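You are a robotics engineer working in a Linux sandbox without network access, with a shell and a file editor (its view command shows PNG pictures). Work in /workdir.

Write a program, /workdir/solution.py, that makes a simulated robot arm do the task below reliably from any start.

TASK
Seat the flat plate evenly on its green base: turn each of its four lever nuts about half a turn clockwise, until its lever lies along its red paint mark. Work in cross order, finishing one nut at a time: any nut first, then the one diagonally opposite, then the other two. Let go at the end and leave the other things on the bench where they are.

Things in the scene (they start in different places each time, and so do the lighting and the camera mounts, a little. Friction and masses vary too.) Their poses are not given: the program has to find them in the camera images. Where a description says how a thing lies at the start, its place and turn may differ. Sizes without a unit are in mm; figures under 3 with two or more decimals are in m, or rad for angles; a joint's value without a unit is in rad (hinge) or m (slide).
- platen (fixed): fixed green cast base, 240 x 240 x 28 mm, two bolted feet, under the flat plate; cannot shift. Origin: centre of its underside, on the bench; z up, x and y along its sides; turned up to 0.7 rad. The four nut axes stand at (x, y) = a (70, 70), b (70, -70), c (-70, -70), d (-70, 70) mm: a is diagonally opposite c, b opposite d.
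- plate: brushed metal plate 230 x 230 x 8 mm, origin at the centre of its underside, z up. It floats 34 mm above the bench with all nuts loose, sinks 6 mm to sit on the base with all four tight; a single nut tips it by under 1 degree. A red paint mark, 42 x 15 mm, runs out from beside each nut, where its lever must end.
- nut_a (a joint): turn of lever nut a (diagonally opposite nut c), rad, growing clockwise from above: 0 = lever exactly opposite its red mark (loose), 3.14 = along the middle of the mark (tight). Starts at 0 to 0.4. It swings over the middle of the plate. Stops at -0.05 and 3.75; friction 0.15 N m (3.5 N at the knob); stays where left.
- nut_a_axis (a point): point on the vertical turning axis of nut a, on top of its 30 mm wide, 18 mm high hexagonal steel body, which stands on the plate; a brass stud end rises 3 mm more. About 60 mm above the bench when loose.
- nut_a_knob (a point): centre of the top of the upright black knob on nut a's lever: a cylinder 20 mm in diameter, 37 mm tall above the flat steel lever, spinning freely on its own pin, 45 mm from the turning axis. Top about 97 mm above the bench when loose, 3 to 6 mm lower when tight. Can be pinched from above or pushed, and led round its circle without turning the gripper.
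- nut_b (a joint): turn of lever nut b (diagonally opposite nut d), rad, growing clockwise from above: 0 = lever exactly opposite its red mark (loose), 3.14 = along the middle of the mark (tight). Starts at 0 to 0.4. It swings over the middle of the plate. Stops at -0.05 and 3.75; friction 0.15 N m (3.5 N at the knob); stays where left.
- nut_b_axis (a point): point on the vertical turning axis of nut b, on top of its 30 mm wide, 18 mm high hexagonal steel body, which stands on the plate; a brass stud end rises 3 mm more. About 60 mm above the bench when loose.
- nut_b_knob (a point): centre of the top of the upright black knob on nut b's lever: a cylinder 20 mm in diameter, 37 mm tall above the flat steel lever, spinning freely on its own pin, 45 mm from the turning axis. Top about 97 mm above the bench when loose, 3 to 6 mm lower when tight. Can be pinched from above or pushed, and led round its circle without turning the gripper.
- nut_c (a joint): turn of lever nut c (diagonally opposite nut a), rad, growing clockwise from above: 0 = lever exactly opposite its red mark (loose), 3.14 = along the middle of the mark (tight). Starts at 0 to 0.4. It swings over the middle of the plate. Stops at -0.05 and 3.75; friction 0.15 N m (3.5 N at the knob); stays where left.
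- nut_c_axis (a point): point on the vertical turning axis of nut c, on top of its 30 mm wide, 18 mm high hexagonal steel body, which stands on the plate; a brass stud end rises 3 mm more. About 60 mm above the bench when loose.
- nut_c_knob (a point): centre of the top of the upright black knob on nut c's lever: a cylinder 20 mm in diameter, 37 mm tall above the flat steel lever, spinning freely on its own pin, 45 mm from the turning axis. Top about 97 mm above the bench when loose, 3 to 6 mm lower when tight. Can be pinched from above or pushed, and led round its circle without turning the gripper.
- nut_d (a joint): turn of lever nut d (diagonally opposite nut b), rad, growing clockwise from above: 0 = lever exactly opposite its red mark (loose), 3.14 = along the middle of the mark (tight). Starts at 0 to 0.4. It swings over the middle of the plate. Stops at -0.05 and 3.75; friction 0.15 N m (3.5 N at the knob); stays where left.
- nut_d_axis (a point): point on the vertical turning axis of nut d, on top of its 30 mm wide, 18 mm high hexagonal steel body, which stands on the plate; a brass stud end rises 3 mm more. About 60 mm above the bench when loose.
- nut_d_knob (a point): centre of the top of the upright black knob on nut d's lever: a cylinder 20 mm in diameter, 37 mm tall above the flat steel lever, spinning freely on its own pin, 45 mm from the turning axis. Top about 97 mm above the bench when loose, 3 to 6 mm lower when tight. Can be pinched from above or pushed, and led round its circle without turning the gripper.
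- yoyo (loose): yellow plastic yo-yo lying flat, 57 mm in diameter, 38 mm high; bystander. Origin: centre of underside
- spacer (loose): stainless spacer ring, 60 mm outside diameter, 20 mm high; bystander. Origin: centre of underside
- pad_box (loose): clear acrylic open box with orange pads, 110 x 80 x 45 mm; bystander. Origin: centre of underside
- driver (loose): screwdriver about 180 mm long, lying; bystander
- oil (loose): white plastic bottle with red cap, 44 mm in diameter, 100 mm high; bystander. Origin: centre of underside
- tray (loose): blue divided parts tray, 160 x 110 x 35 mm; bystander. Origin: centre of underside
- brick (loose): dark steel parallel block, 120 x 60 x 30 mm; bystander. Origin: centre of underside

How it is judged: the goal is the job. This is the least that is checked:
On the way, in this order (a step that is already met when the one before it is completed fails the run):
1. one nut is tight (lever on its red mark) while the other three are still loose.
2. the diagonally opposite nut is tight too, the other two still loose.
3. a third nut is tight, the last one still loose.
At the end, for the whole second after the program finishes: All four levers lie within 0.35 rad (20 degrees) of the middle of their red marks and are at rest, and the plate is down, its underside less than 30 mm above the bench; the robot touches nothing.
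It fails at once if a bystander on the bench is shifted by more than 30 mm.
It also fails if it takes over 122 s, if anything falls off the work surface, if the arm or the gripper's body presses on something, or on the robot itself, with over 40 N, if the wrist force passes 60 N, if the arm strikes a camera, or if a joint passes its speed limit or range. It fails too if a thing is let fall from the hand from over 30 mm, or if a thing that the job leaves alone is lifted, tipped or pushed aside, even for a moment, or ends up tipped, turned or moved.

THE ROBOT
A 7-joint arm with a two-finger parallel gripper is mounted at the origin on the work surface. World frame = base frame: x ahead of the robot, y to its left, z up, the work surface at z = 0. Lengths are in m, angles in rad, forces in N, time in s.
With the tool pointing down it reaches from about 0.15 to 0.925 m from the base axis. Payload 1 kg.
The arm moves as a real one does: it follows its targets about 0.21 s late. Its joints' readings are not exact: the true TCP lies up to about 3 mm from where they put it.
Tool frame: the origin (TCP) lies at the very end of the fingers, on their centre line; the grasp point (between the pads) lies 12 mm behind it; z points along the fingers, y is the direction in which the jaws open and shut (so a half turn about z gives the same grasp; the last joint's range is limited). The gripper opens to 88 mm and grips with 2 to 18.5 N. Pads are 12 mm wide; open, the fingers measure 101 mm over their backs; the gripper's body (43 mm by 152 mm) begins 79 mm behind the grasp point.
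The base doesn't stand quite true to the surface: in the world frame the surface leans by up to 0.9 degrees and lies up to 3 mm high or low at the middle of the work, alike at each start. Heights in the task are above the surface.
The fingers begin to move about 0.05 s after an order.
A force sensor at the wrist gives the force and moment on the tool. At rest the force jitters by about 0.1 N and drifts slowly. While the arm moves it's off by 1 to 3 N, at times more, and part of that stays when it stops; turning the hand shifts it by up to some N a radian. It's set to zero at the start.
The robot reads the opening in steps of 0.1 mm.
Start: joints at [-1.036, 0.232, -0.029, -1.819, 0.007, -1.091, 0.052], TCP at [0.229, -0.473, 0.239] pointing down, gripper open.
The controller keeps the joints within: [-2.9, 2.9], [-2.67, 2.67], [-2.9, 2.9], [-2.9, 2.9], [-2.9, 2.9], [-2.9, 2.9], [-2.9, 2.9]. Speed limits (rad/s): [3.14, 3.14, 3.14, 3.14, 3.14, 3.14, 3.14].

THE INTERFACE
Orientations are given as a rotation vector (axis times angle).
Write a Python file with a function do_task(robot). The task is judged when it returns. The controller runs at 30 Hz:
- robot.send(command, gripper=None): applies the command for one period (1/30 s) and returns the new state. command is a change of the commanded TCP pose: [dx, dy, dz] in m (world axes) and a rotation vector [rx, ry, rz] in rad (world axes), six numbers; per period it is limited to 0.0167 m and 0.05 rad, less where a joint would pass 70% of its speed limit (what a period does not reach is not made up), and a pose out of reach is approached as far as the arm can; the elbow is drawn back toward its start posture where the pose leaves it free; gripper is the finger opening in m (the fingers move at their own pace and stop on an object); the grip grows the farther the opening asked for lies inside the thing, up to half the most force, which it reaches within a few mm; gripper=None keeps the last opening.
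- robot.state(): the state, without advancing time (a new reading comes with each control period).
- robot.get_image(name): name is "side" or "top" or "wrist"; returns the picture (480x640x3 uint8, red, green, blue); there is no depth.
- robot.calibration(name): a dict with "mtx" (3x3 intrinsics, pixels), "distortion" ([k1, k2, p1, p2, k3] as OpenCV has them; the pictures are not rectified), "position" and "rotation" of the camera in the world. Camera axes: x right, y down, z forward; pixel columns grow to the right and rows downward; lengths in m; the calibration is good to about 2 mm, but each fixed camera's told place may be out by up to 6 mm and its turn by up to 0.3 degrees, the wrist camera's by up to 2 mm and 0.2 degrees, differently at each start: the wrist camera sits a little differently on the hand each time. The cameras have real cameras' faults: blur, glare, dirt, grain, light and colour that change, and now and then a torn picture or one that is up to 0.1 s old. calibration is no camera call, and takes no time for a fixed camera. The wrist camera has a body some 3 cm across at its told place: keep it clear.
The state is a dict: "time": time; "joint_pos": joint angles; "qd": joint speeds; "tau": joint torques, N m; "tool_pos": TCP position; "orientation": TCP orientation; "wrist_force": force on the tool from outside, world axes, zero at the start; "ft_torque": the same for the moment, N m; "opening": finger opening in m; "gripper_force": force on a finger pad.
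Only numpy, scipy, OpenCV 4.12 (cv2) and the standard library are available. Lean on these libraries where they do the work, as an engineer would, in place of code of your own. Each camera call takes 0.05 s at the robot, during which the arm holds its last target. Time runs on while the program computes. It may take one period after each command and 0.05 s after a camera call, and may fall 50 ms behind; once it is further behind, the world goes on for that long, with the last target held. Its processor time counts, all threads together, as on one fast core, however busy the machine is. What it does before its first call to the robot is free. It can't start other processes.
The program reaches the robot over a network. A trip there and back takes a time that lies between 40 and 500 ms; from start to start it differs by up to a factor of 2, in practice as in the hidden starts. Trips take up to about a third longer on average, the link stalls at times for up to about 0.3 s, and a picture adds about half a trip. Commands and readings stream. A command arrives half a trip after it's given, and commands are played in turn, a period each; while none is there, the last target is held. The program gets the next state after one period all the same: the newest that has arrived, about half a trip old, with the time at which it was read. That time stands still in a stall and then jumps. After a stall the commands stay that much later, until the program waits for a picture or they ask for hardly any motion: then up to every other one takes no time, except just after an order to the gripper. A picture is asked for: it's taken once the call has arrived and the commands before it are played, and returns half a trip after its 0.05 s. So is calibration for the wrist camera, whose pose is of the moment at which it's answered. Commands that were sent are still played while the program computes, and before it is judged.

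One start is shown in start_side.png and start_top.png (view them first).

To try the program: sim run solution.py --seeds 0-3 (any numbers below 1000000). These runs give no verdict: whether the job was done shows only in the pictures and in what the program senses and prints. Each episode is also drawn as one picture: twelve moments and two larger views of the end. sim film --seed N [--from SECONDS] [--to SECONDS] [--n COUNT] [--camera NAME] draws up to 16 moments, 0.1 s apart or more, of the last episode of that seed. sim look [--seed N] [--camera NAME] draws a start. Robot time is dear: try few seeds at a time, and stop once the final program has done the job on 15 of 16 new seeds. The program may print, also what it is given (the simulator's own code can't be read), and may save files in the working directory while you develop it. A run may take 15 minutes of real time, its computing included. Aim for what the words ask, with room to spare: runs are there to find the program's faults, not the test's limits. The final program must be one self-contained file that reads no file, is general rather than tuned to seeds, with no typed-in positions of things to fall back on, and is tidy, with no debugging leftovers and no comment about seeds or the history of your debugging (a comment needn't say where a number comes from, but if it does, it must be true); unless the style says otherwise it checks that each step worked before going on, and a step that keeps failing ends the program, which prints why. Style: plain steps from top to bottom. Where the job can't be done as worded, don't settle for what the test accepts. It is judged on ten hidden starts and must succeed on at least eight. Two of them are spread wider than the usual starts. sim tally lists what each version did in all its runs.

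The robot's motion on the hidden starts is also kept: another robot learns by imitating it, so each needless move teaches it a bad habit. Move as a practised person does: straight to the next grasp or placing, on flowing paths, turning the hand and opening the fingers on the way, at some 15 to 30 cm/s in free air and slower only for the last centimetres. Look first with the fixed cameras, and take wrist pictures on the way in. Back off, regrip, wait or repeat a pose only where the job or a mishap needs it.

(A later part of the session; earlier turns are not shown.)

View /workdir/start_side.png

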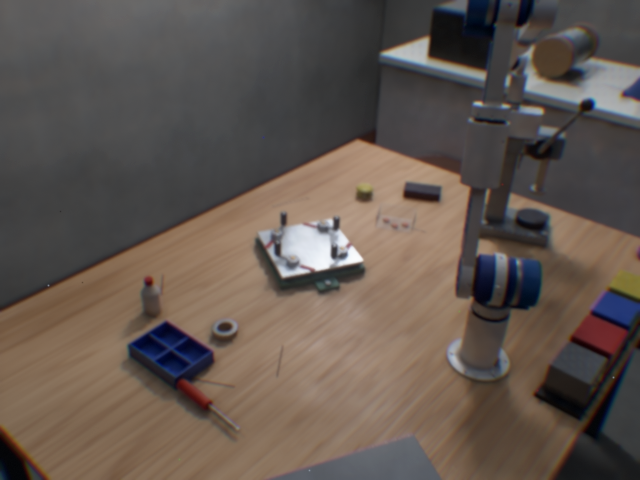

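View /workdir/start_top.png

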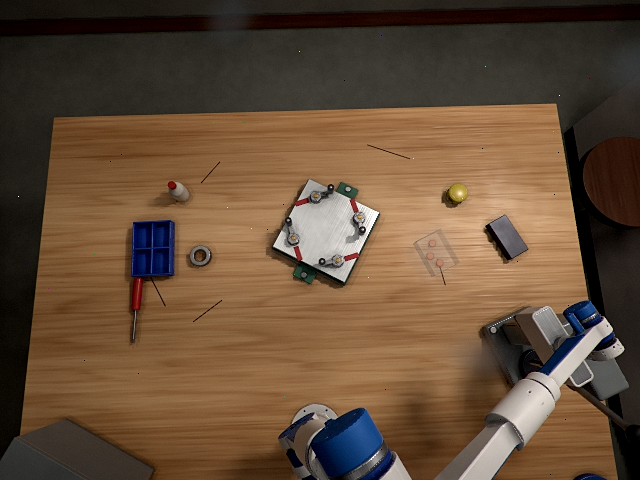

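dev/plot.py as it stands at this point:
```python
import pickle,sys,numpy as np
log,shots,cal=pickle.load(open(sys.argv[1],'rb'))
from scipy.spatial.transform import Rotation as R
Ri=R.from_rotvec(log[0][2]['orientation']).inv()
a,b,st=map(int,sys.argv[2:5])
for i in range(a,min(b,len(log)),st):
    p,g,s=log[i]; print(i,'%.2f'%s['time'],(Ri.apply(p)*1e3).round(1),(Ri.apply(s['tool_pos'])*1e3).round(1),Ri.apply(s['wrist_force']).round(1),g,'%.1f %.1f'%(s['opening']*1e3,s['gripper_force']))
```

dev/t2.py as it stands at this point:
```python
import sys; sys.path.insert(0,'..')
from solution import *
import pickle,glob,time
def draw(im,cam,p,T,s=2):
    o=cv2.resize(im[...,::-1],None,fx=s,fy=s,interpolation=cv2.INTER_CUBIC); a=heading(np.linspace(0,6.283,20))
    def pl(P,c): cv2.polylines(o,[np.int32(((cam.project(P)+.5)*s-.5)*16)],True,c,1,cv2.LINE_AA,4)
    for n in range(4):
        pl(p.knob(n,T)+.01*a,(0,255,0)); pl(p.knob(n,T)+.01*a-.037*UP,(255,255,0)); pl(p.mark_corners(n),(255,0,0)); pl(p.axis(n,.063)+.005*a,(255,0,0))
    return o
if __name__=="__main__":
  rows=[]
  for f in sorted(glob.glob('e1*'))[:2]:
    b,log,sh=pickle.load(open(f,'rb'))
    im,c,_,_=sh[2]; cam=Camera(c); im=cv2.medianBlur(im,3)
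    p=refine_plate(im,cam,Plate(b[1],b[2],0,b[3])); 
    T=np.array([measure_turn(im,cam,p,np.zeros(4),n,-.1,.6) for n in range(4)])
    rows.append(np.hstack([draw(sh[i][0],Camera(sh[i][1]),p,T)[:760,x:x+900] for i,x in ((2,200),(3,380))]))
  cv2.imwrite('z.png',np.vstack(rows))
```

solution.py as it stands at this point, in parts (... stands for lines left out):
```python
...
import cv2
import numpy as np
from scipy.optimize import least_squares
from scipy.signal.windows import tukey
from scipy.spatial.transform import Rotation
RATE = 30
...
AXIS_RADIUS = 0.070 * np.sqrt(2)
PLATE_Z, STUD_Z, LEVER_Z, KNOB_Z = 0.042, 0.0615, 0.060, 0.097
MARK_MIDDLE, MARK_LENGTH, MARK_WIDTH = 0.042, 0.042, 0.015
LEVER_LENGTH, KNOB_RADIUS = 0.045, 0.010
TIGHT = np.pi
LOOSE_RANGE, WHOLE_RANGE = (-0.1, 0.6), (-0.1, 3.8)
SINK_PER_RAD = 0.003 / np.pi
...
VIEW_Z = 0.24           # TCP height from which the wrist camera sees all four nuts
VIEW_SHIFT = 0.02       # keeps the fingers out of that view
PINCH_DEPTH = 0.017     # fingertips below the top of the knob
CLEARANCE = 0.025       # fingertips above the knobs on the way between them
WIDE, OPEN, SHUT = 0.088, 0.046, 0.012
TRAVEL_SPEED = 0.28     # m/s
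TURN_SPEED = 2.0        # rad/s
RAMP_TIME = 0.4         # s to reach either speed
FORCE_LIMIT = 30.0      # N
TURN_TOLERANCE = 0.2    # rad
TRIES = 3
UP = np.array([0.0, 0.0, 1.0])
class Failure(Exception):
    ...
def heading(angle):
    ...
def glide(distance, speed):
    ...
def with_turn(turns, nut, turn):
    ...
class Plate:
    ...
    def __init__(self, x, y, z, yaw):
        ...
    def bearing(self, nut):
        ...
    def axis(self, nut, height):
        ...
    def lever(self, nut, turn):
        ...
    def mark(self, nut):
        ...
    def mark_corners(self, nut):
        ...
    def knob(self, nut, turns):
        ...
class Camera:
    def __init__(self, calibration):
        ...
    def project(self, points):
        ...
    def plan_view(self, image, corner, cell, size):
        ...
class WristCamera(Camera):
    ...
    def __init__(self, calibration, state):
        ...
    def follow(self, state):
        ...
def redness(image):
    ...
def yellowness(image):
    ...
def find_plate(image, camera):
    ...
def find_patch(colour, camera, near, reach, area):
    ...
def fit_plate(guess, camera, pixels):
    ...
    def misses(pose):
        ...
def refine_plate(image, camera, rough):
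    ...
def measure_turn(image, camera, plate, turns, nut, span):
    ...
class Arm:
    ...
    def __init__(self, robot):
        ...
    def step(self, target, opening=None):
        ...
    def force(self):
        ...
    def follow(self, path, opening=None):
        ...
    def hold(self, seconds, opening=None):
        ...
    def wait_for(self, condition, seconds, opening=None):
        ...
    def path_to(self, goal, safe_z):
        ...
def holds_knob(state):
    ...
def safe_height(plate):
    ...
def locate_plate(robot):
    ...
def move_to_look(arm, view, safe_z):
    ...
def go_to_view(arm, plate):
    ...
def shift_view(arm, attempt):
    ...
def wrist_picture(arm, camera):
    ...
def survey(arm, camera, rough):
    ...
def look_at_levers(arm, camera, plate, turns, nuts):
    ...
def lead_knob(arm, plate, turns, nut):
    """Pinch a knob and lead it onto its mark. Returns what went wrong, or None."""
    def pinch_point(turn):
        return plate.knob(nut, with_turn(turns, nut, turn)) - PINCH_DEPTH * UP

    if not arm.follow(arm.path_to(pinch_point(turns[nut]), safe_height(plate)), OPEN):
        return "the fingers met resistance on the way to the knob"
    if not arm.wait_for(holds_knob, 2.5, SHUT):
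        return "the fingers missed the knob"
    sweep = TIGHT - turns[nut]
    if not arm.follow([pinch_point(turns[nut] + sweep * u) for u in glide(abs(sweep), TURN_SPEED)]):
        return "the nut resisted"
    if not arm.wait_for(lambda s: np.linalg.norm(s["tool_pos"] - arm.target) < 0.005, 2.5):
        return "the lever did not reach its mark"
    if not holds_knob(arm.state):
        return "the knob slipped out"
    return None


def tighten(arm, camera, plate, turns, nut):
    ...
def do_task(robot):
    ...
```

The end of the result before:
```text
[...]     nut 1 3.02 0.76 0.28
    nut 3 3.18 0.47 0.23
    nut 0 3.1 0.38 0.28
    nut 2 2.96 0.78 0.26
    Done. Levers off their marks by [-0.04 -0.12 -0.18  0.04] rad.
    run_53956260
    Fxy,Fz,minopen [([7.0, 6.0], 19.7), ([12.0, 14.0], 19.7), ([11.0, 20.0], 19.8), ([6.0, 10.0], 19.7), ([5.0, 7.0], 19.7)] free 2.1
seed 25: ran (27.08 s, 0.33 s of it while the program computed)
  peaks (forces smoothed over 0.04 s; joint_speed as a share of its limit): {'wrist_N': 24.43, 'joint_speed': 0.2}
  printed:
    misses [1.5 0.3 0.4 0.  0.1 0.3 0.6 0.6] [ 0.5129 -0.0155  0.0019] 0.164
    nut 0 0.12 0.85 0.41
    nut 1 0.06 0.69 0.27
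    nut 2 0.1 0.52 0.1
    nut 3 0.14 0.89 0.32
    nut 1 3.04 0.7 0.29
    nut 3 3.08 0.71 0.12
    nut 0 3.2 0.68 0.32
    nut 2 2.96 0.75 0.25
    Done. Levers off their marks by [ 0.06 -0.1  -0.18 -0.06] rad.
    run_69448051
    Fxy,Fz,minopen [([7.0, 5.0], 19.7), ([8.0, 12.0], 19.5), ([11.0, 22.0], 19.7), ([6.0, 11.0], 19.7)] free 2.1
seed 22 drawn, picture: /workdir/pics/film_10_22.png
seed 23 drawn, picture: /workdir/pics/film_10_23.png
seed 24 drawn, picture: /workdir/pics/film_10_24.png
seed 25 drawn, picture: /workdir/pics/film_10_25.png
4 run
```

```bash
cd /workdir; python3 dev/plot.py dev/run_69448051.pkl 110 680 5; cd dev; cat > t4.py <<'E'
import sys; sys.path.insert(0,'..')
from solution import *
import solution,pickle,glob,time
from t2 import draw
rows=[]
for f in sys.argv[1:]:
    log,shots,cal=pickle.load(open(f,'rb')); print(f)
    cam=WristCamera(*cal['wrist']); rough=find_plate(cv2.medianBlur(shots[0][1],3),Camera(cal['top'][0]))
    cam.follow(shots[1][2]); im=cv2.medianBlur(shots[1][1],3); p=refine_plate(im,cam,rough)
    T=np.array([measure_turn(im,cam,p,np.zeros(4),n,LOOSE_RANGE) for n in range(4)]); a=draw(shots[1][1],cam,p,T)
    cam.follow(shots[2][2]); im=cv2.medianBlur(shots[2][1],3)
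    T=np.array([measure_turn(im,cam,p,np.zeros(4)+np.pi,n,WHOLE_RANGE) for n in range(4)]); b=draw(shots[2][1],cam,p,T)
    rows.append(np.hstack([a[:760,180:1080],b[:760,180:1080]]))
cv2.imwrite('z.png',np.vstack(rows))
E
python3 t4.py run_53956260.pkl run_69448051.pkl >/dev/null
```

View /workdir/dev/z.png

```text
110 5.36 [ 131.2 -448.4  -81.9] [ 156.5 -448.2 -168.3] [-0.3  0.4  0.7] 0.012 46.0 0.0
115 5.50 [ 131.2 -448.4  -81.9] [ 140.3 -449.4 -136.7] [0.2 0.6 0.3] 0.012 46.0 0.0
120 5.62 [ 131.2 -448.4  -81.9] [ 133.9 -448.9 -109.6] [-0.9  0.6 -0.3] 0.012 46.0 0.0
125 5.83 [ 131.2 -448.4  -81.9] [ 131.5 -448.2  -86.9] [-0.7  0.6 -0.4] 0.012 38.4 0.0
130 6.00 [ 131.3 -448.4  -81.9] [ 131.8 -446.6  -83.1] [-1.7  3.8 -3.2] 0.012 19.7 9.3
135 6.16 [ 134.8 -449.9  -81.8] [ 131.5 -446.4  -82.2] [-1.4  3.6 -2.9] 0.012 19.7 9.3
140 6.34 [ 146.3 -452.5  -81.5] [ 131.6 -446.8  -81.9] [-1.4  3.7 -3.3] 0.012 19.7 9.3
145 6.50 [ 160.7 -451.4  -81.3] [ 131.7 -447.2  -81.9] [-1.3  4.5 -3. ] 0.012 19.7 9.3
150 6.66 [ 174.  -445.9  -81. ] [ 131.9 -447.6  -81.9] [-1.2  5.  -2.9] 0.012 19.7 9.3
155 6.82 [ 184.9 -436.4  -80.7] [ 134.6 -449.1  -81.8] [-2.4  5.8 -4.1] 0.012 19.7 9.3
160 6.99 [ 192.3 -424.   -80.4] [ 143.4 -451.5  -81.6] [-3.6  5.6 -5.2] 0.012 19.7 9.3
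165 7.17 [ 195.3 -409.9  -80.1] [ 156.4 -451.6  -81.4] [-4.8  4.3 -4.7] 0.012 19.7 9.3
170 7.22 [ 193.7 -395.5  -79.8] [ 160.9 -450.7  -81.4] [-4.5  3.4 -5.3] 0.012 19.7 9.3
175 7.49 [ 187.6 -382.4  -79.4] [ 179.2 -442.   -80.9] [-6.6  1.3 -3.4] 0.012 19.7 9.3
180 7.66 [ 178.3 -372.4  -79.1] [ 187.5 -432.7  -81. ] [-4.7 -1.5  0.1] 0.012 19.7 9.2
185 7.79 [ 172.4 -368.4  -79. ] [ 192.2 -424.5  -81. ] [-3.4 -3.1  0.4] 0.012 19.7 9.3
190 8.02 [ 171.8 -368.1  -79. ] [ 196.2 -404.5  -81. ] [-0.2 -4.6  1.2] 0.012 19.7 9.3
195 8.18 [ 171.8 -368.1  -79. ] [ 193.7 -389.9  -80.7] [ 1.6 -4.   0.8] 0.012 19.7 9.3
200 8.28 [ 171.8 -368.1  -79. ] [ 189.1 -381.2  -80.4] [ 3.2 -3.3  0.1] 0.012 19.7 9.3
205 8.28 [ 171.8 -368.1  -79. ] [ 189.1 -381.2  -80.4] [ 3.2 -3.3  0.1] 0.012 19.7 9.3
210 8.67 [ 171.8 -368.1  -79.1] [ 174.1 -367.1  -79.3] [ 4.3  0.9 -1.7] 0.046 19.7 9.3
215 8.83 [ 171.8 -368.1  -89.7] [ 173.  -366.9  -79.1] [ 4.7  1.4 -1.5] 0.046 19.7 9.3
220 9.01 [ 175.3 -370.1 -113.3] [ 172.6 -366.7  -79.2] [ 5.1  1.5 -1.1] 0.046 19.7 9.3
225 9.13 [ 198.5 -382.7 -124. ] [ 172.4 -366.6  -79.2] [ 4.9  1.2 -1.1] 0.046 19.7 9.3
230 9.28 [ 236.4 -403.5 -124.2] [ 170.4 -367.   -79.1] [-0.4  0.3  0. ] 0.046 28.5 0.0
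235 9.52 [ 275.3 -424.7 -124.2] [ 170.6 -367.3  -81.1] [-0.6  0.2  0.5] 0.046 45.9 0.0
240 9.58 [ 313.3 -445.5 -124.1] [ 171.  -367.2  -85.4] [-0.5  0.3  0.3] 0.046 46.0 0.0
245 9.84 [ 336.5 -458.2 -114.2] [ 180.3 -374.  -114.7] [-0.9  0.6  0.1] 0.046 46.0 0.0
250 10.01 [ 340.  -460.1  -92.1] [ 206.2 -389.1 -124.1] [-0.4  0.  -0.7] 0.046 46.0 0.0
255 10.16 [ 340.  -460.1  -82.2] [ 238.2 -406.8 -125.8] [-0.1 -0.2  0.3] 0.046 46.0 0.0
260 10.33 [ 340.  -460.1  -82. ] [ 278.7 -428.4 -126.3] [-0.8 -0.2  0. ] 0.012 46.0 0.0
265 10.47 [ 340.  -460.1  -82. ] [ 310.5 -444.3 -125.3] [-0.3  0.6 -1. ] 0.012 46.0 0.0
270 10.67 [ 340.  -460.1  -82. ] [ 334.4 -456.8 -111.2] [-0.   0.2 -0.9] 0.012 46.0 0.0
275 10.79 [ 340.  -460.1  -82. ] [ 338.4 -459.1  -96.5] [-0.3  0.2 -0.7] 0.012 46.0 0.0
280 11.03 [ 340.  -460.1  -82. ] [ 340.2 -459.8  -84.4] [-1.2  4.7 -2.2] 0.012 24.2 1.7
285 11.18 [ 338.8 -459.6  -82. ] [ 340.3 -458.9  -83.1] [-2.1  2.4 -1.9] 0.012 19.5 9.3
290 11.35 [ 330.3 -457.6  -81.8] [ 340.4 -459.3  -82.7] [-1.8  2.6 -2.7] 0.012 19.5 9.3
295 11.51 [ 316.2 -458.   -81.5] [ 340.4 -459.5  -82.5] [-1.7  2.9 -3.3] 0.012 19.5 9.3
300 11.61 [ 302.6 -462.8  -81.2] [ 340.5 -459.6  -82.5] [-1.8  2.9 -3.4] 0.012 19.5 9.3
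305 11.84 [ 291.3 -471.6  -80.8] [ 340.3 -459.5  -82.1] [ 0.4  1.9 -5.2] 0.012 19.5 9.3
310 11.97 [ 283.3 -483.6  -80.5] [ 336.9 -459.4  -83.1] [ 4.5  1.  -3.6] 0.012 19.5 9.3
315 12.08 [ 279.5 -497.4  -80.2] [ 327.9 -457.8  -82.8] [ 4.5  2.4 -4.7] 0.012 19.5 9.3
320 12.35 [ 280.3 -511.8  -79.9] [ 306.6 -461.   -82.4] [ 3.2  6.3 -8.6] 0.012 19.7 9.3
325 12.51 [ 285.5 -525.2  -79.6] [ 295.6 -466.9  -82.1] [  0.    7.4 -11.4] 0.012 19.7 9.4
330 12.68 [ 294.5 -536.   -79.3] [ 284.6 -479.3  -81.9] [ -2.8   7.1 -11.8] 0.012 19.7 9.4
335 12.78 [ 301.6 -541.1  -79.1] [ 280.7 -488.7  -81.8] [ -2.6   4.9 -11. ] 0.012 19.7 9.4
340 12.99 [ 302.8 -541.8  -79.1] [ 279.4 -507.9  -81.4] [-2.5  4.1 -8.6] 0.012 19.7 9.4
345 13.11 [ 302.8 -541.8  -79.1] [ 282.  -517.6  -81.1] [-2.4  4.2 -8. ] 0.012 19.7 9.4
350 13.35 [ 302.8 -541.8  -79.1] [ 292.  -533.6  -80.3] [-1.6  4.3 -7.4] 0.012 19.7 9.4
355 13.50 [ 302.8 -541.8  -79.1] [ 297.6 -538.2  -80. ] [-1.9  3.9 -7.3] 0.012 19.7 9.4
360 13.68 [ 302.8 -541.8  -79.1] [ 299.9 -539.8  -79.9] [-1.8  4.  -7.1] 0.046 19.7 9.4
365 13.85 [ 302.8 -541.8  -83.2] [ 300.2 -540.   -79.9] [-2.1  4.1 -6.9] 0.046 19.7 9.4
370 14.01 [ 302.  -542.  -104.2] [ 300.3 -540.1  -79.9] [-2.  4. -7.] 0.046 19.7 9.4
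375 14.19 [ 286.2 -545.7 -122.2] [ 300.1 -541.6  -79.1] [-0.8  0.3 -0.1] 0.046 32.5 0.0
380 14.31 [ 254.1 -553.3 -124. ] [ 300.8 -542.4  -79.2] [-1.   0.2 -0.4] 0.046 44.7 0.0
385 14.51 [ 233.8 -558.1 -113.4] [ 301.7 -541.5  -88.8] [ 0.   0.4 -0.3] 0.046 46.0 0.0
390 14.68 [ 231.8 -558.5  -89.8] [ 298.6 -543.1 -110. ] [ 0.2  0.3 -0.2] 0.046 46.0 0.0
395 14.84 [ 231.8 -558.5  -79.2] [ 278.2 -549.3 -122.7] [ 0.5  0.1 -0.1] 0.046 46.0 0.0
400 14.99 [ 231.8 -558.5  -79. ] [ 253.4 -554.2 -122.9] [-0.5 -0.5 -1. ] 0.012 46.0 0.0
405 15.17 [ 231.8 -558.5  -79. ] [ 237.  -558.3 -111.9] [-0.8 -0.4 -1. ] 0.012 46.0 0.0
410 15.35 [ 231.8 -558.5  -79. ] [ 232.7 -558.1  -89.6] [-0.7  0.3 -0. ] 0.012 46.0 0.0
415 15.49 [ 231.8 -558.5  -79. ] [ 232.2 -558.2  -81.7] [ 0.   0.1 -0.4] 0.012 33.0 0.0
420 15.67 [ 231.9 -558.3  -79. ] [ 232.7 -557.4  -80.4] [-1.1  3.8 -5.1] 0.012 19.7 9.3
425 15.83 [ 233.6 -553.2  -78.9] [ 232.8 -557.7  -80.3] [-0.9  4.  -6.1] 0.012 19.7 9.3
430 16.01 [ 235.  -540.3  -78.6] [ 232.8 -557.8  -80.3] [-0.9  3.8 -6.2] 0.012 19.7 9.3
435 16.18 [ 232.2 -526.2  -78.3] [ 232.8 -557.8  -80.3] [-0.6  3.9 -6. ] 0.012 19.7 9.3
440 16.27 [ 225.  -513.6  -78. ] [ 232.8 -557.8  -80.3] [-0.9  3.8 -5.7] 0.012 19.7 9.3
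445 16.50 [ 214.2 -504.   -77.7] [ 232.3 -557.3  -80.5] [-2.  -3.4 -5.7] 0.012 19.7 9.3
450 16.69 [ 200.9 -498.3  -77.4] [ 233.3 -545.   -80.8] [ 0.3 -4.8 -6.8] 0.012 19.7 9.3
455 16.84 [ 186.5 -497.1  -77. ] [ 233.  -531.8  -81. ] [ 1.8 -3.8 -7. ] 0.012 19.7 9.3
460 17.02 [ 172.4 -500.5  -76.7] [ 228.2 -517.3  -81.2] [ 4.3 -2.9 -8.2] 0.012 19.7 9.3
465 17.17 [ 160.2 -508.2  -76.4] [ 221.6 -507.7  -81.2] [  5.8   0.  -10.1] 0.012 19.7 9.3
470 17.35 [ 152.4 -517.1  -76.1] [ 210.2 -498.1  -80.9] [  7.1   4.6 -14.8] 0.012 19.7 9.3
475 17.52 [ 150.5 -520.4  -76. ] [ 195.9 -494.   -80.5] [  5.1   9.7 -20.3] 0.012 19.7 9.3
480 17.68 [ 150.5 -520.4  -76. ] [ 182.5 -496.2  -80.1] [  1.7  10.4 -22.4] 0.012 19.7 9.3
485 17.85 [ 150.5 -520.4  -76. ] [ 166.8 -504.4  -79.8] [ -1.6   8.6 -20.6] 0.012 19.7 9.3
490 18.02 [ 150.5 -520.4  -76. ] [ 157.1 -514.1  -79.6] [ -2.9   6.  -18.9] 0.012 19.7 9.3
495 18.15 [ 150.5 -520.4  -76. ] [ 154.2 -517.8  -79.6] [ -2.4   5.2 -17.6] 0.012 19.7 9.3
500 18.27 [ 150.5 -520.4  -76. ] [ 153.3 -519.   -79.6] [ -2.7   4.5 -17.4] 0.046 19.7 9.3
505 18.50 [ 150.5 -520.4  -79.8] [ 152.5 -519.8  -79.6] [ -2.1   5.  -17.1] 0.046 19.7 9.3
510 18.67 [ 150.8 -519.8 -100. ] [ 152.  -520.1  -79.6] [ -1.7   4.9 -16.8] 0.046 19.7 9.3
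515 18.84 [ 158.5 -505.6 -120.3] [ 151.3 -519.5  -76.6] [ 0.   0.2 -0.1] 0.046 34.0 0.0
520 19.01 [ 177.5 -470.8 -124.1] [ 150.5 -518.7  -76.1] [-0.5 -0.3  0.2] 0.046 45.6 0.0
525 19.18 [ 198.9 -431.6 -124.1] [ 150.8 -518.8  -88.9] [-0.3 -0.  -0.7] 0.046 46.0 0.0
530 19.35 [ 220.3 -392.3 -124.1] [ 154.3 -514.3 -111. ] [-0.3 -0.7 -0.4] 0.046 46.0 0.0
535 19.52 [ 237.6 -360.6 -122.2] [ 168.6 -489.  -122.3] [ 0.1  0.6 -0.5] 0.046 46.0 0.0
540 19.69 [ 243.  -350.7 -104.1] [ 189.9 -450.3 -124.8] [-0.2 -0.3  0.2] 0.046 46.0 0.0
545 19.82 [ 243.1 -350.5  -83.1] [ 205.9 -421.3 -125.2] [ 0.  -0.1 -0.3] 0.046 46.0 0.0
550 20.01 [ 243.1 -350.5  -79.1] [ 228.7 -379.3 -124.7] [-0.2  0.2  0.1] 0.012 46.0 0.0
555 20.18 [ 243.1 -350.5  -79.1] [ 240.2 -358.4 -116. ] [-0.5  0.7 -0.9] 0.012 46.0 0.0
560 20.32 [ 243.1 -350.5  -79.1] [ 243.4 -352.2  -98.7] [-0.7  0.6  0. ] 0.012 46.0 0.0
565 20.48 [ 243.1 -350.5  -79.1] [ 243.9 -350.1  -85. ] [-0.6 -0.3 -0.8] 0.012 42.9 0.0
570 20.66 [ 243.1 -350.6  -79.1] [ 243.9 -348.6  -80.4] [-1.1  4.3 -4.3] 0.012 19.7 9.3
575 20.85 [ 241.8 -354.1  -79. ] [ 243.9 -349.3  -79.9] [-0.1  4.1 -5.1] 0.012 19.7 9.3
580 20.96 [ 239.6 -365.9  -78.7] [ 243.8 -349.8  -79.8] [-0.4  4.1 -5.4] 0.012 19.7 9.3
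585 21.18 [ 241.3 -380.3  -78.4] [ 243.7 -350.1  -79.7] [-0.8  4.1 -6.1] 0.012 19.7 9.3
590 21.35 [ 247.5 -393.5  -78.1] [ 243.3 -350.7  -79.4] [-0.5  4.7 -7. ] 0.012 19.7 9.3
595 21.47 [ 257.6 -404.   -77.8] [ 242.5 -354.6  -79.3] [-0.8  4.5 -7.1] 0.012 19.7 9.3
600 21.62 [ 270.5 -410.7  -77.5] [ 241.5 -365.6  -79.3] [-2.1  4.9 -8.8] 0.012 19.7 9.3
605 21.86 [ 284.9 -413.   -77.2] [ 245.8 -385.4  -79.4] [ -1.1   5.  -10. ] 0.012 19.7 9.3
610 22.00 [ 299.3 -410.5  -76.9] [ 252.4 -395.6  -79.3] [ -1.    5.2 -10.9] 0.012 19.7 9.3
615 22.17 [ 312.1 -403.6  -76.6] [ 262.9 -404.6  -79. ] [ -1.3   5.4 -11.1] 0.012 19.7 9.3
620 22.35 [ 321.1 -394.3  -76.4] [ 276.4 -410.5  -78.5] [-3.1  5.  -9.9] 0.012 19.7 9.3
625 22.52 [ 324.  -389.7  -76.3] [ 289.4 -411.9  -77.9] [-4.7  2.8 -8.8] 0.012 19.7 9.2
630 22.68 [ 324.1 -389.5  -76.3] [ 301.4 -409.2  -77.3] [-4.6  2.2 -8.2] 0.012 19.7 9.2
635 22.85 [ 324.1 -389.5  -76.3] [ 312.7 -402.3  -77. ] [-5.1 -0.5 -6.2] 0.012 19.7 9.2
640 22.99 [ 324.1 -389.5  -76.3] [ 318.8 -397.4  -76.8] [-4.5 -0.5 -5.1] 0.012 19.7 9.2
645 23.18 [ 324.1 -389.5  -76.3] [ 321.9 -394.   -76.3] [-4.2 -0.7 -6.1] 0.012 19.7 9.3
650 23.29 [ 324.1 -389.5  -76.3] [ 322.7 -393.1  -76.4] [-4.2 -0.8 -6.2] 0.046 19.7 9.3
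655 23.52 [ 324.1 -389.5  -83.4] [ 323.  -392.6  -76.4] [-4.2 -0.7 -6.3] 0.046 19.7 9.3
660 23.65 [ 320.8 -391.5 -114.9] [ 323.  -392.6  -76.4] [-4.3 -0.6 -6.3] 0.046 19.7 9.3
665 23.85 [ 299.1 -404.8 -159.2] [ 324.3 -391.3  -76. ] [-0.8 -0.  -0.1] 0.088 31.2 0.0
670 23.99 [ 263.2 -426.7 -203.5] [ 324.5 -389.7  -76.2] [-0.4  0.2 -0.2] 0.088 45.0 0.0
675 24.19 [ 230.8 -446.5 -235. ] [ 323.4 -388.1  -90.3] [-0.3  0.8  0.8] 0.088 46.0 0.0
```

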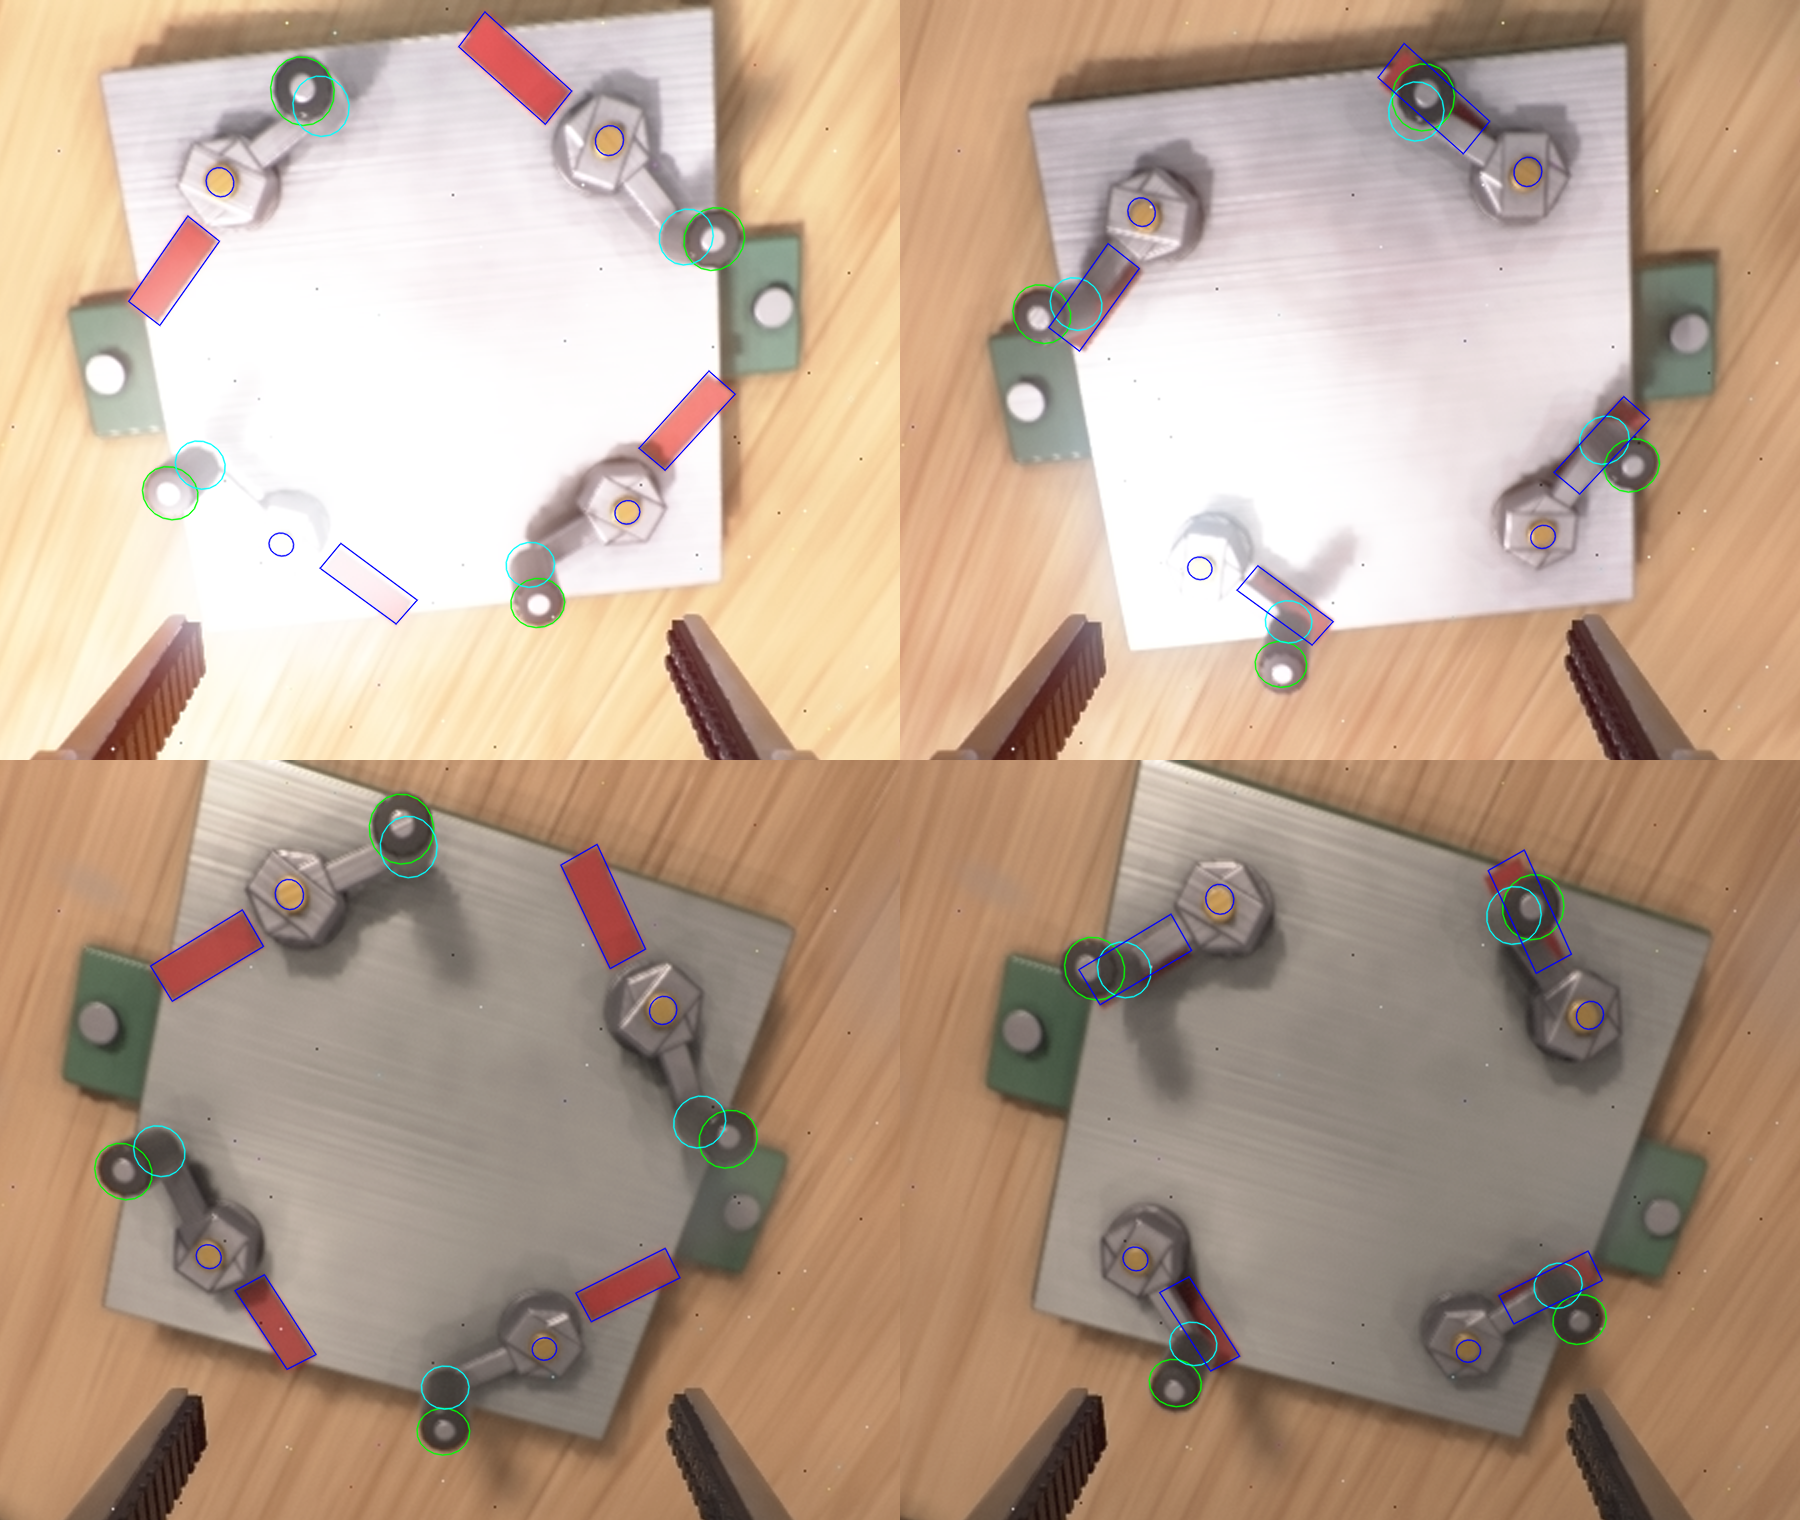

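```bash
cd /workdir; sed -e 's/^    sweep = TIGHT - turns\[nut\]/    arm.robot.get_image("wrist")\n&/' -e 's/^    if not holds_knob(arm.state):/    arm.robot.get_image("wrist")\n&/' solution.py > dev/s2.py; cat dev/wrap.py >> dev/s2.py; sim run dev/s2.py --seeds 25-26 | tee dev/o.txt; cd dev; cat > t5.py <<'E'
import sys; sys.path.insert(0,'..')
from solution import *
import pickle
rows=[]
for f in sys.argv[1:]:
    log,shots,cal=pickle.load(open(f+'.pkl','rb')); cam=WristCamera(*cal['wrist']); T=[]
    for n,im,st in shots[2:10]:
        cam.follow(st); R=Rotation.from_rotvec(st['orientation'])
        o=cv2.resize(im[...,::-1],None,fx=3,fy=3,interpolation=cv2.INTER_CUBIC); a=heading(np.linspace(0,6.283,30))
        def pl(P,c): cv2.polylines(o,[np.int32(((cam.project(P)+.5)*3-.5)*16)],True,c,1,cv2.LINE_AA,4)
        pl(st['tool_pos']+.017*UP+.01*a,(0,255,0))
        for y in(-.01,.01): pl(st['tool_pos']+R.apply([[-.006,y,0],[.006,y,0],[.006,y,-.024],[-.006,y,-.024]]),(0,0,255))
        T.append(o[850:1250,710:1160])
    rows+= [np.hstack(T[::2]),np.hstack(T[1::2])]
cv2.imwrite('z.png',np.vstack(rows))
E
python3 t5.py $(grep -o 'run_[0-9]*' o.txt)
```

View /workdir/dev/z.png

```text
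seed 25: ran (32.66 s, 0.34 s of it while the program computed)
  peaks (forces smoothed over 0.04 s; joint_speed as a share of its limit): {'wrist_N': 23.89, 'joint_speed': 0.2}
  printed:
    misses [1.5 0.3 0.4 0.  0.1 0.3 0.6 0.6] [ 0.5129 -0.0155  0.0019] 0.164
    nut 0 0.12 0.85 0.41
    nut 1 0.06 0.69 0.27
    nut 2 0.1 0.52 0.1
    nut 3 0.14 0.89 0.32
    nut 1 3.06 0.69 0.31
    nut 3 3.1 0.7 0.12
    nut 0 3.2 0.67 0.33
    nut 2 2.96 0.74 0.21
    Done. Levers off their marks by [ 0.06 -0.08 -0.18 -0.04] rad.
    run_69448051
    Fxy,Fz,minopen [([7.0, 5.0], 19.7), ([8.0, 12.0], 19.5), ([11.0, 22.0], 19.7), ([6.0, 11.0], 19.7)] free 2.0
seed 26: ran (34.88 s, 0.34 s of it while the program computed)
  peaks (forces smoothed over 0.04 s; joint_speed as a share of its limit): {'wrist_N': 20.74, 'joint_speed': 0.2}
  printed:
    misses [0.9 0.3 1.6 0.3 0.2 0.2 0.8 1.3] [ 0.5592 -0.035   0.0025] 0.295
    nut 0 0.1 0.69 0.26
    nut 1 0.14 0.68 0.22
    nut 2 0.18 0.52 0.1
    nut 3 0.26 0.73 0.2
    nut 1 3.04 0.65 0.29
    nut 3 3.04 0.53 0.17
    nut 0 3.2 0.78 0.13
    nut 2 3.08 0.7 0.14
    Done. Levers off their marks by [ 0.06 -0.1  -0.06 -0.1 ] rad.
    run_78709167
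    Fxy,Fz,minopen [([6.0, 3.0], 19.7), ([5.0, 9.0], 19.5), ([10.0, 18.0], 19.7), ([6.0, 6.0], 19.7)] free 2.0
seed 25 drawn, picture: /workdir/pics/film_12_25.png
seed 26 drawn, picture: /workdir/pics/film_12_26.png
2 run
```

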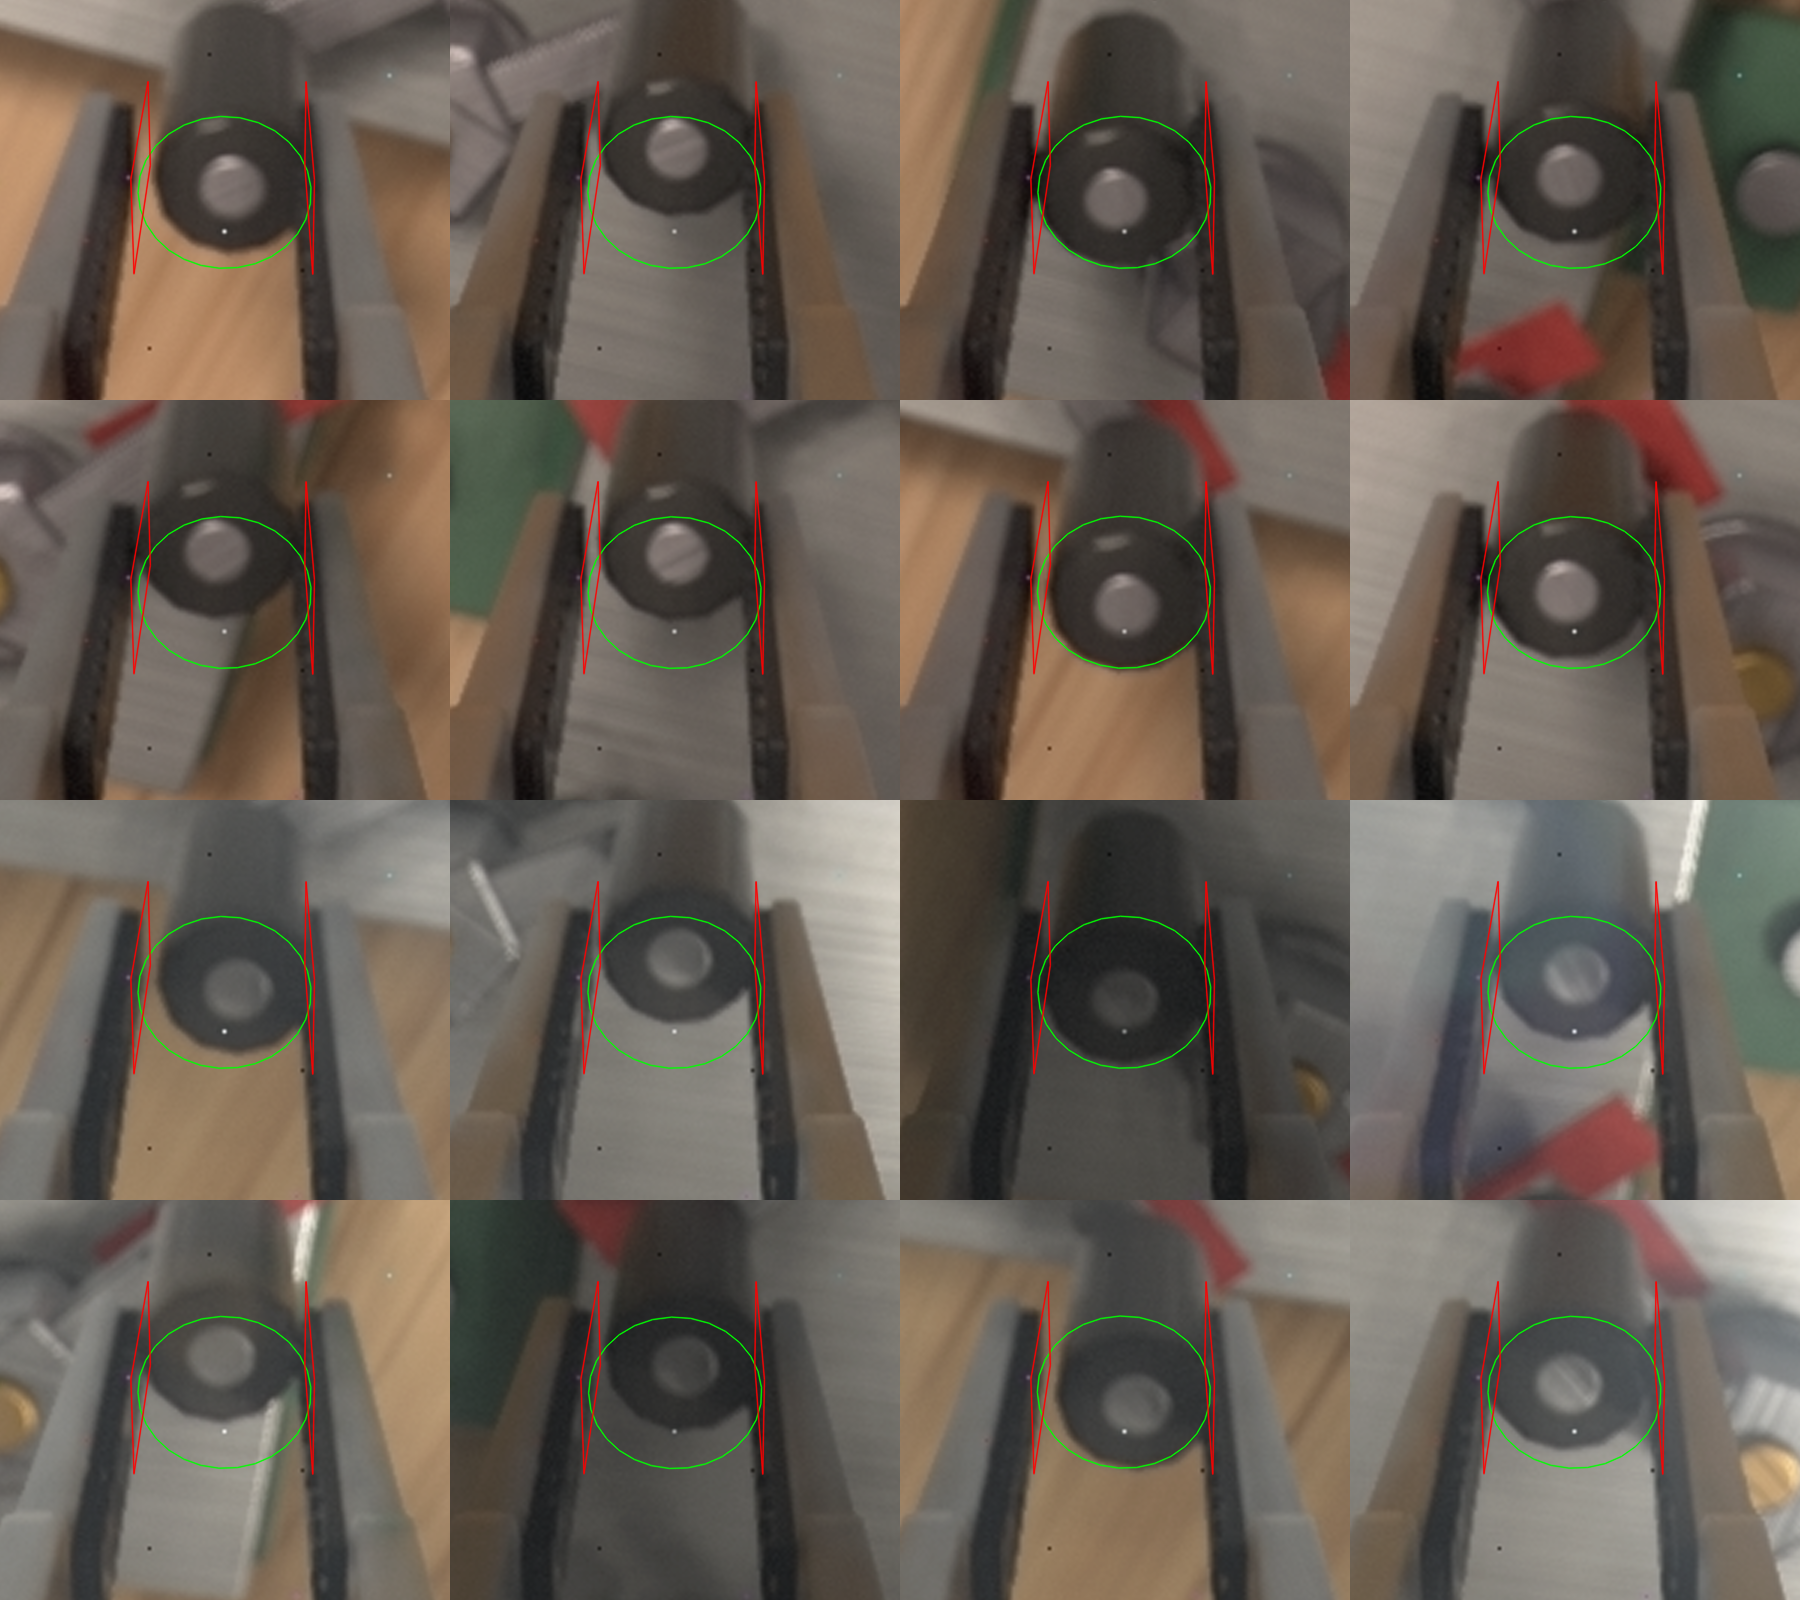

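```bash
cd /workdir/dev; cat > t6.py <<'E'
import sys; sys.path.insert(0,'..')
from solution import *
import solution,pickle,glob
np.set_printoptions(precision=2,suppress=True,linewidth=200)
keep={}
of=solution.fit_plate
def fp(g,c,px): keep['px']=px; return of(g,c,px)
solution.fit_plate=fp; solution.print=lambda *a:None
for f in sorted(glob.glob('run_*.pkl')):
    log,shots,cal=pickle.load(open(f,'rb'))
    cam=WristCamera(*cal['wrist']); rough=find_plate(cv2.medianBlur(shots[0][1],3),Camera(cal['top'][0]))
    cam.follow(shots[1][2]); im=cv2.medianBlur(shots[1][1],3); p=refine_plate(im,cam,rough); px=np.array(keep['px'])
    L=Plate(0,0,0,0); P=np.array([L.mark(n) for n in range(4)]+[L.axis(n,STUD_Z) for n in range(4)])
    def W(q,P): return q[:3]+[0,0,.05]+(Rotation.from_rotvec([q[4],q[5],0])*Rotation.from_rotvec([0,0,q[3]])).apply(P-[0,0,.05])
    o=least_squares(lambda q:(cam.project(W(q,P))-px).ravel(),[*p.origin,p.yaw,0,0],loss='soft_l1',f_scale=.3)
    R=Rotation.from_rotvec(shots[1][2]['orientation'])
    K=np.array([L.knob(n,np.zeros(4)) for n in range(4)]); K0=np.array([p.knob(n,np.zeros(4)) for n in range(4)])
    print(f,p.origin*1e3,'%.2f'%p.yaw,'tilt',np.degrees(o.x[4:]),'res',np.linalg.norm(o.fun.reshape(-1,2),axis=1),'top-wrist',(rough.origin-p.origin)[:2]*1e3); print('    dknob tool',(R.inv().apply(W(o.x,K)-K0)*1e3).round(1).tolist())
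    print('    tooltilt',np.degrees(R.apply([0,0,1])[:2]),np.degrees(Rotation.from_rotvec(log[300][2]['orientation']).apply([0,0,1])[:2]), 'tips', cam.project(shots[1][2]['tool_pos']+R.apply([[.006,-.044,0],[.006,.044,0]])).ravel())
    keep.setdefault('im',[]).append(np.hstack([cv2.resize(shots[1][1][295:345,x:x+50,::-1],None,fx=4,fy=4,interpolation=cv2.INTER_NEAREST) for x in(165,410)]))
I=keep['im']; I+= [I[0]*0]*(-len(I)%4); cv2.imwrite('z.png',np.vstack([np.hstack(I[i:i+4]) for i in range(0,len(I),4)]))
E
python3 t6.py
```

View /workdir/dev/z.png

```text
run_53956260.pkl [564.83  59.57   0.45] 0.55 tilt [-0.59  0.46] res [4.18 0.2  0.45 1.67 1.43 0.17 0.61 0.13] top-wrist [-10.83   6.43]
    dknob tool [[-0.2, -0.6, 1.9], [-0.3, -0.7, 0.5], [-0.3, -0.6, -0.9], [-0.2, -0.6, 0.5]]
    tooltilt [ 0.01 -0.02] [-0.03 -0.04] tips [196.47 309.64 427.5  310.01]
run_64387432.pkl [561.62  -9.68   2.82] -0.54 tilt [0.93 0.11] res [0.12 0.79 0.15 0.22 0.12 0.31 0.41 0.09] top-wrist [-1.62 -8.32]
    dknob tool [[0.9, 0.3, 0.8], [0.9, 0.3, -1.4], [0.8, 0.3, -0.2], [0.8, 0.3, 2.0]]
    tooltilt [ 0.01 -0.02] [0.07 0.  ] tips [196.46 309.63 427.49 310.  ]
run_69448051.pkl [512.92 -15.45   1.91] 0.16 tilt [0.86 0.04] res [1.01 0.22 0.29 0.27 0.24 0.42 0.17 0.23] top-wrist [-9.92 -2.55]
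    dknob tool [[0.8, 0.3, -0.5], [0.8, 0.3, -1.2], [0.7, 0.3, 1.0], [0.7, 0.3, 1.7]]
    tooltilt [ 0.   -0.02] [ 0.03 -0.03] tips [196.46 309.64 427.49 310.01]
run_71573709.pkl [552.91 -67.74   0.44] -0.67 tilt [ 0.32 -0.09] res [0.46 0.35 0.57 0.14 0.15 0.48 0.41 0.52] top-wrist [-4.91 -4.26]
    dknob tool [[0.3, 0.3, 0.1], [0.3, 0.2, -0.6], [0.2, 0.2, 0.0], [0.2, 0.3, 0.7]]
    tooltilt [ 0.   -0.02] [ 0.04 -0.04] tips [196.46 309.64 427.49 310.01]
run_72616302.pkl [532.25 123.56   3.16] -0.57 tilt [0.54 0.23] res [0.9  0.24 0.78 0.58 0.16 0.39 0.46 0.6 ] top-wrist [3.75 5.44]
    dknob tool [[0.7, 0.0, 0.7], [0.7, -0.0, -0.8], [0.6, -0.0, -0.6], [0.6, 0.1, 1.0]]
    tooltilt [-0.   -0.01] [0.12 0.07] tips [196.46 309.64 427.48 310.01]
run_78709167.pkl [559.18 -35.03   2.51] 0.29 tilt [ 0.75 -0.54] res [0.28 0.15 2.07 0.39 0.48 0.21 0.55 0.52] top-wrist [-11.18  -3.97]
    dknob tool [[0.5, 0.9, -1.3], [0.2, 0.7, -0.1], [0.1, 0.9, 2.1], [0.3, 1.1, 0.9]]
    tooltilt [ 0.   -0.01] [ 0.01 -0.01] tips [196.47 309.63 427.5  310.  ]
run_84861211.pkl [ 505.28 -116.49    1.77] 0.03 tilt [ 0.83 -0.46] res [0.2  0.27 0.75 0.88 0.44 0.28 0.24 0.44] top-wrist [-2.28 -6.51]
    dknob tool [[0.6, 0.9, -0.9], [0.4, 0.7, -0.6], [0.2, 0.9, 1.9], [0.4, 1.1, 1.6]]
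    tooltilt [-0.   -0.01] [-0.01 -0.02] tips [196.46 309.63 427.49 310.  ]
```

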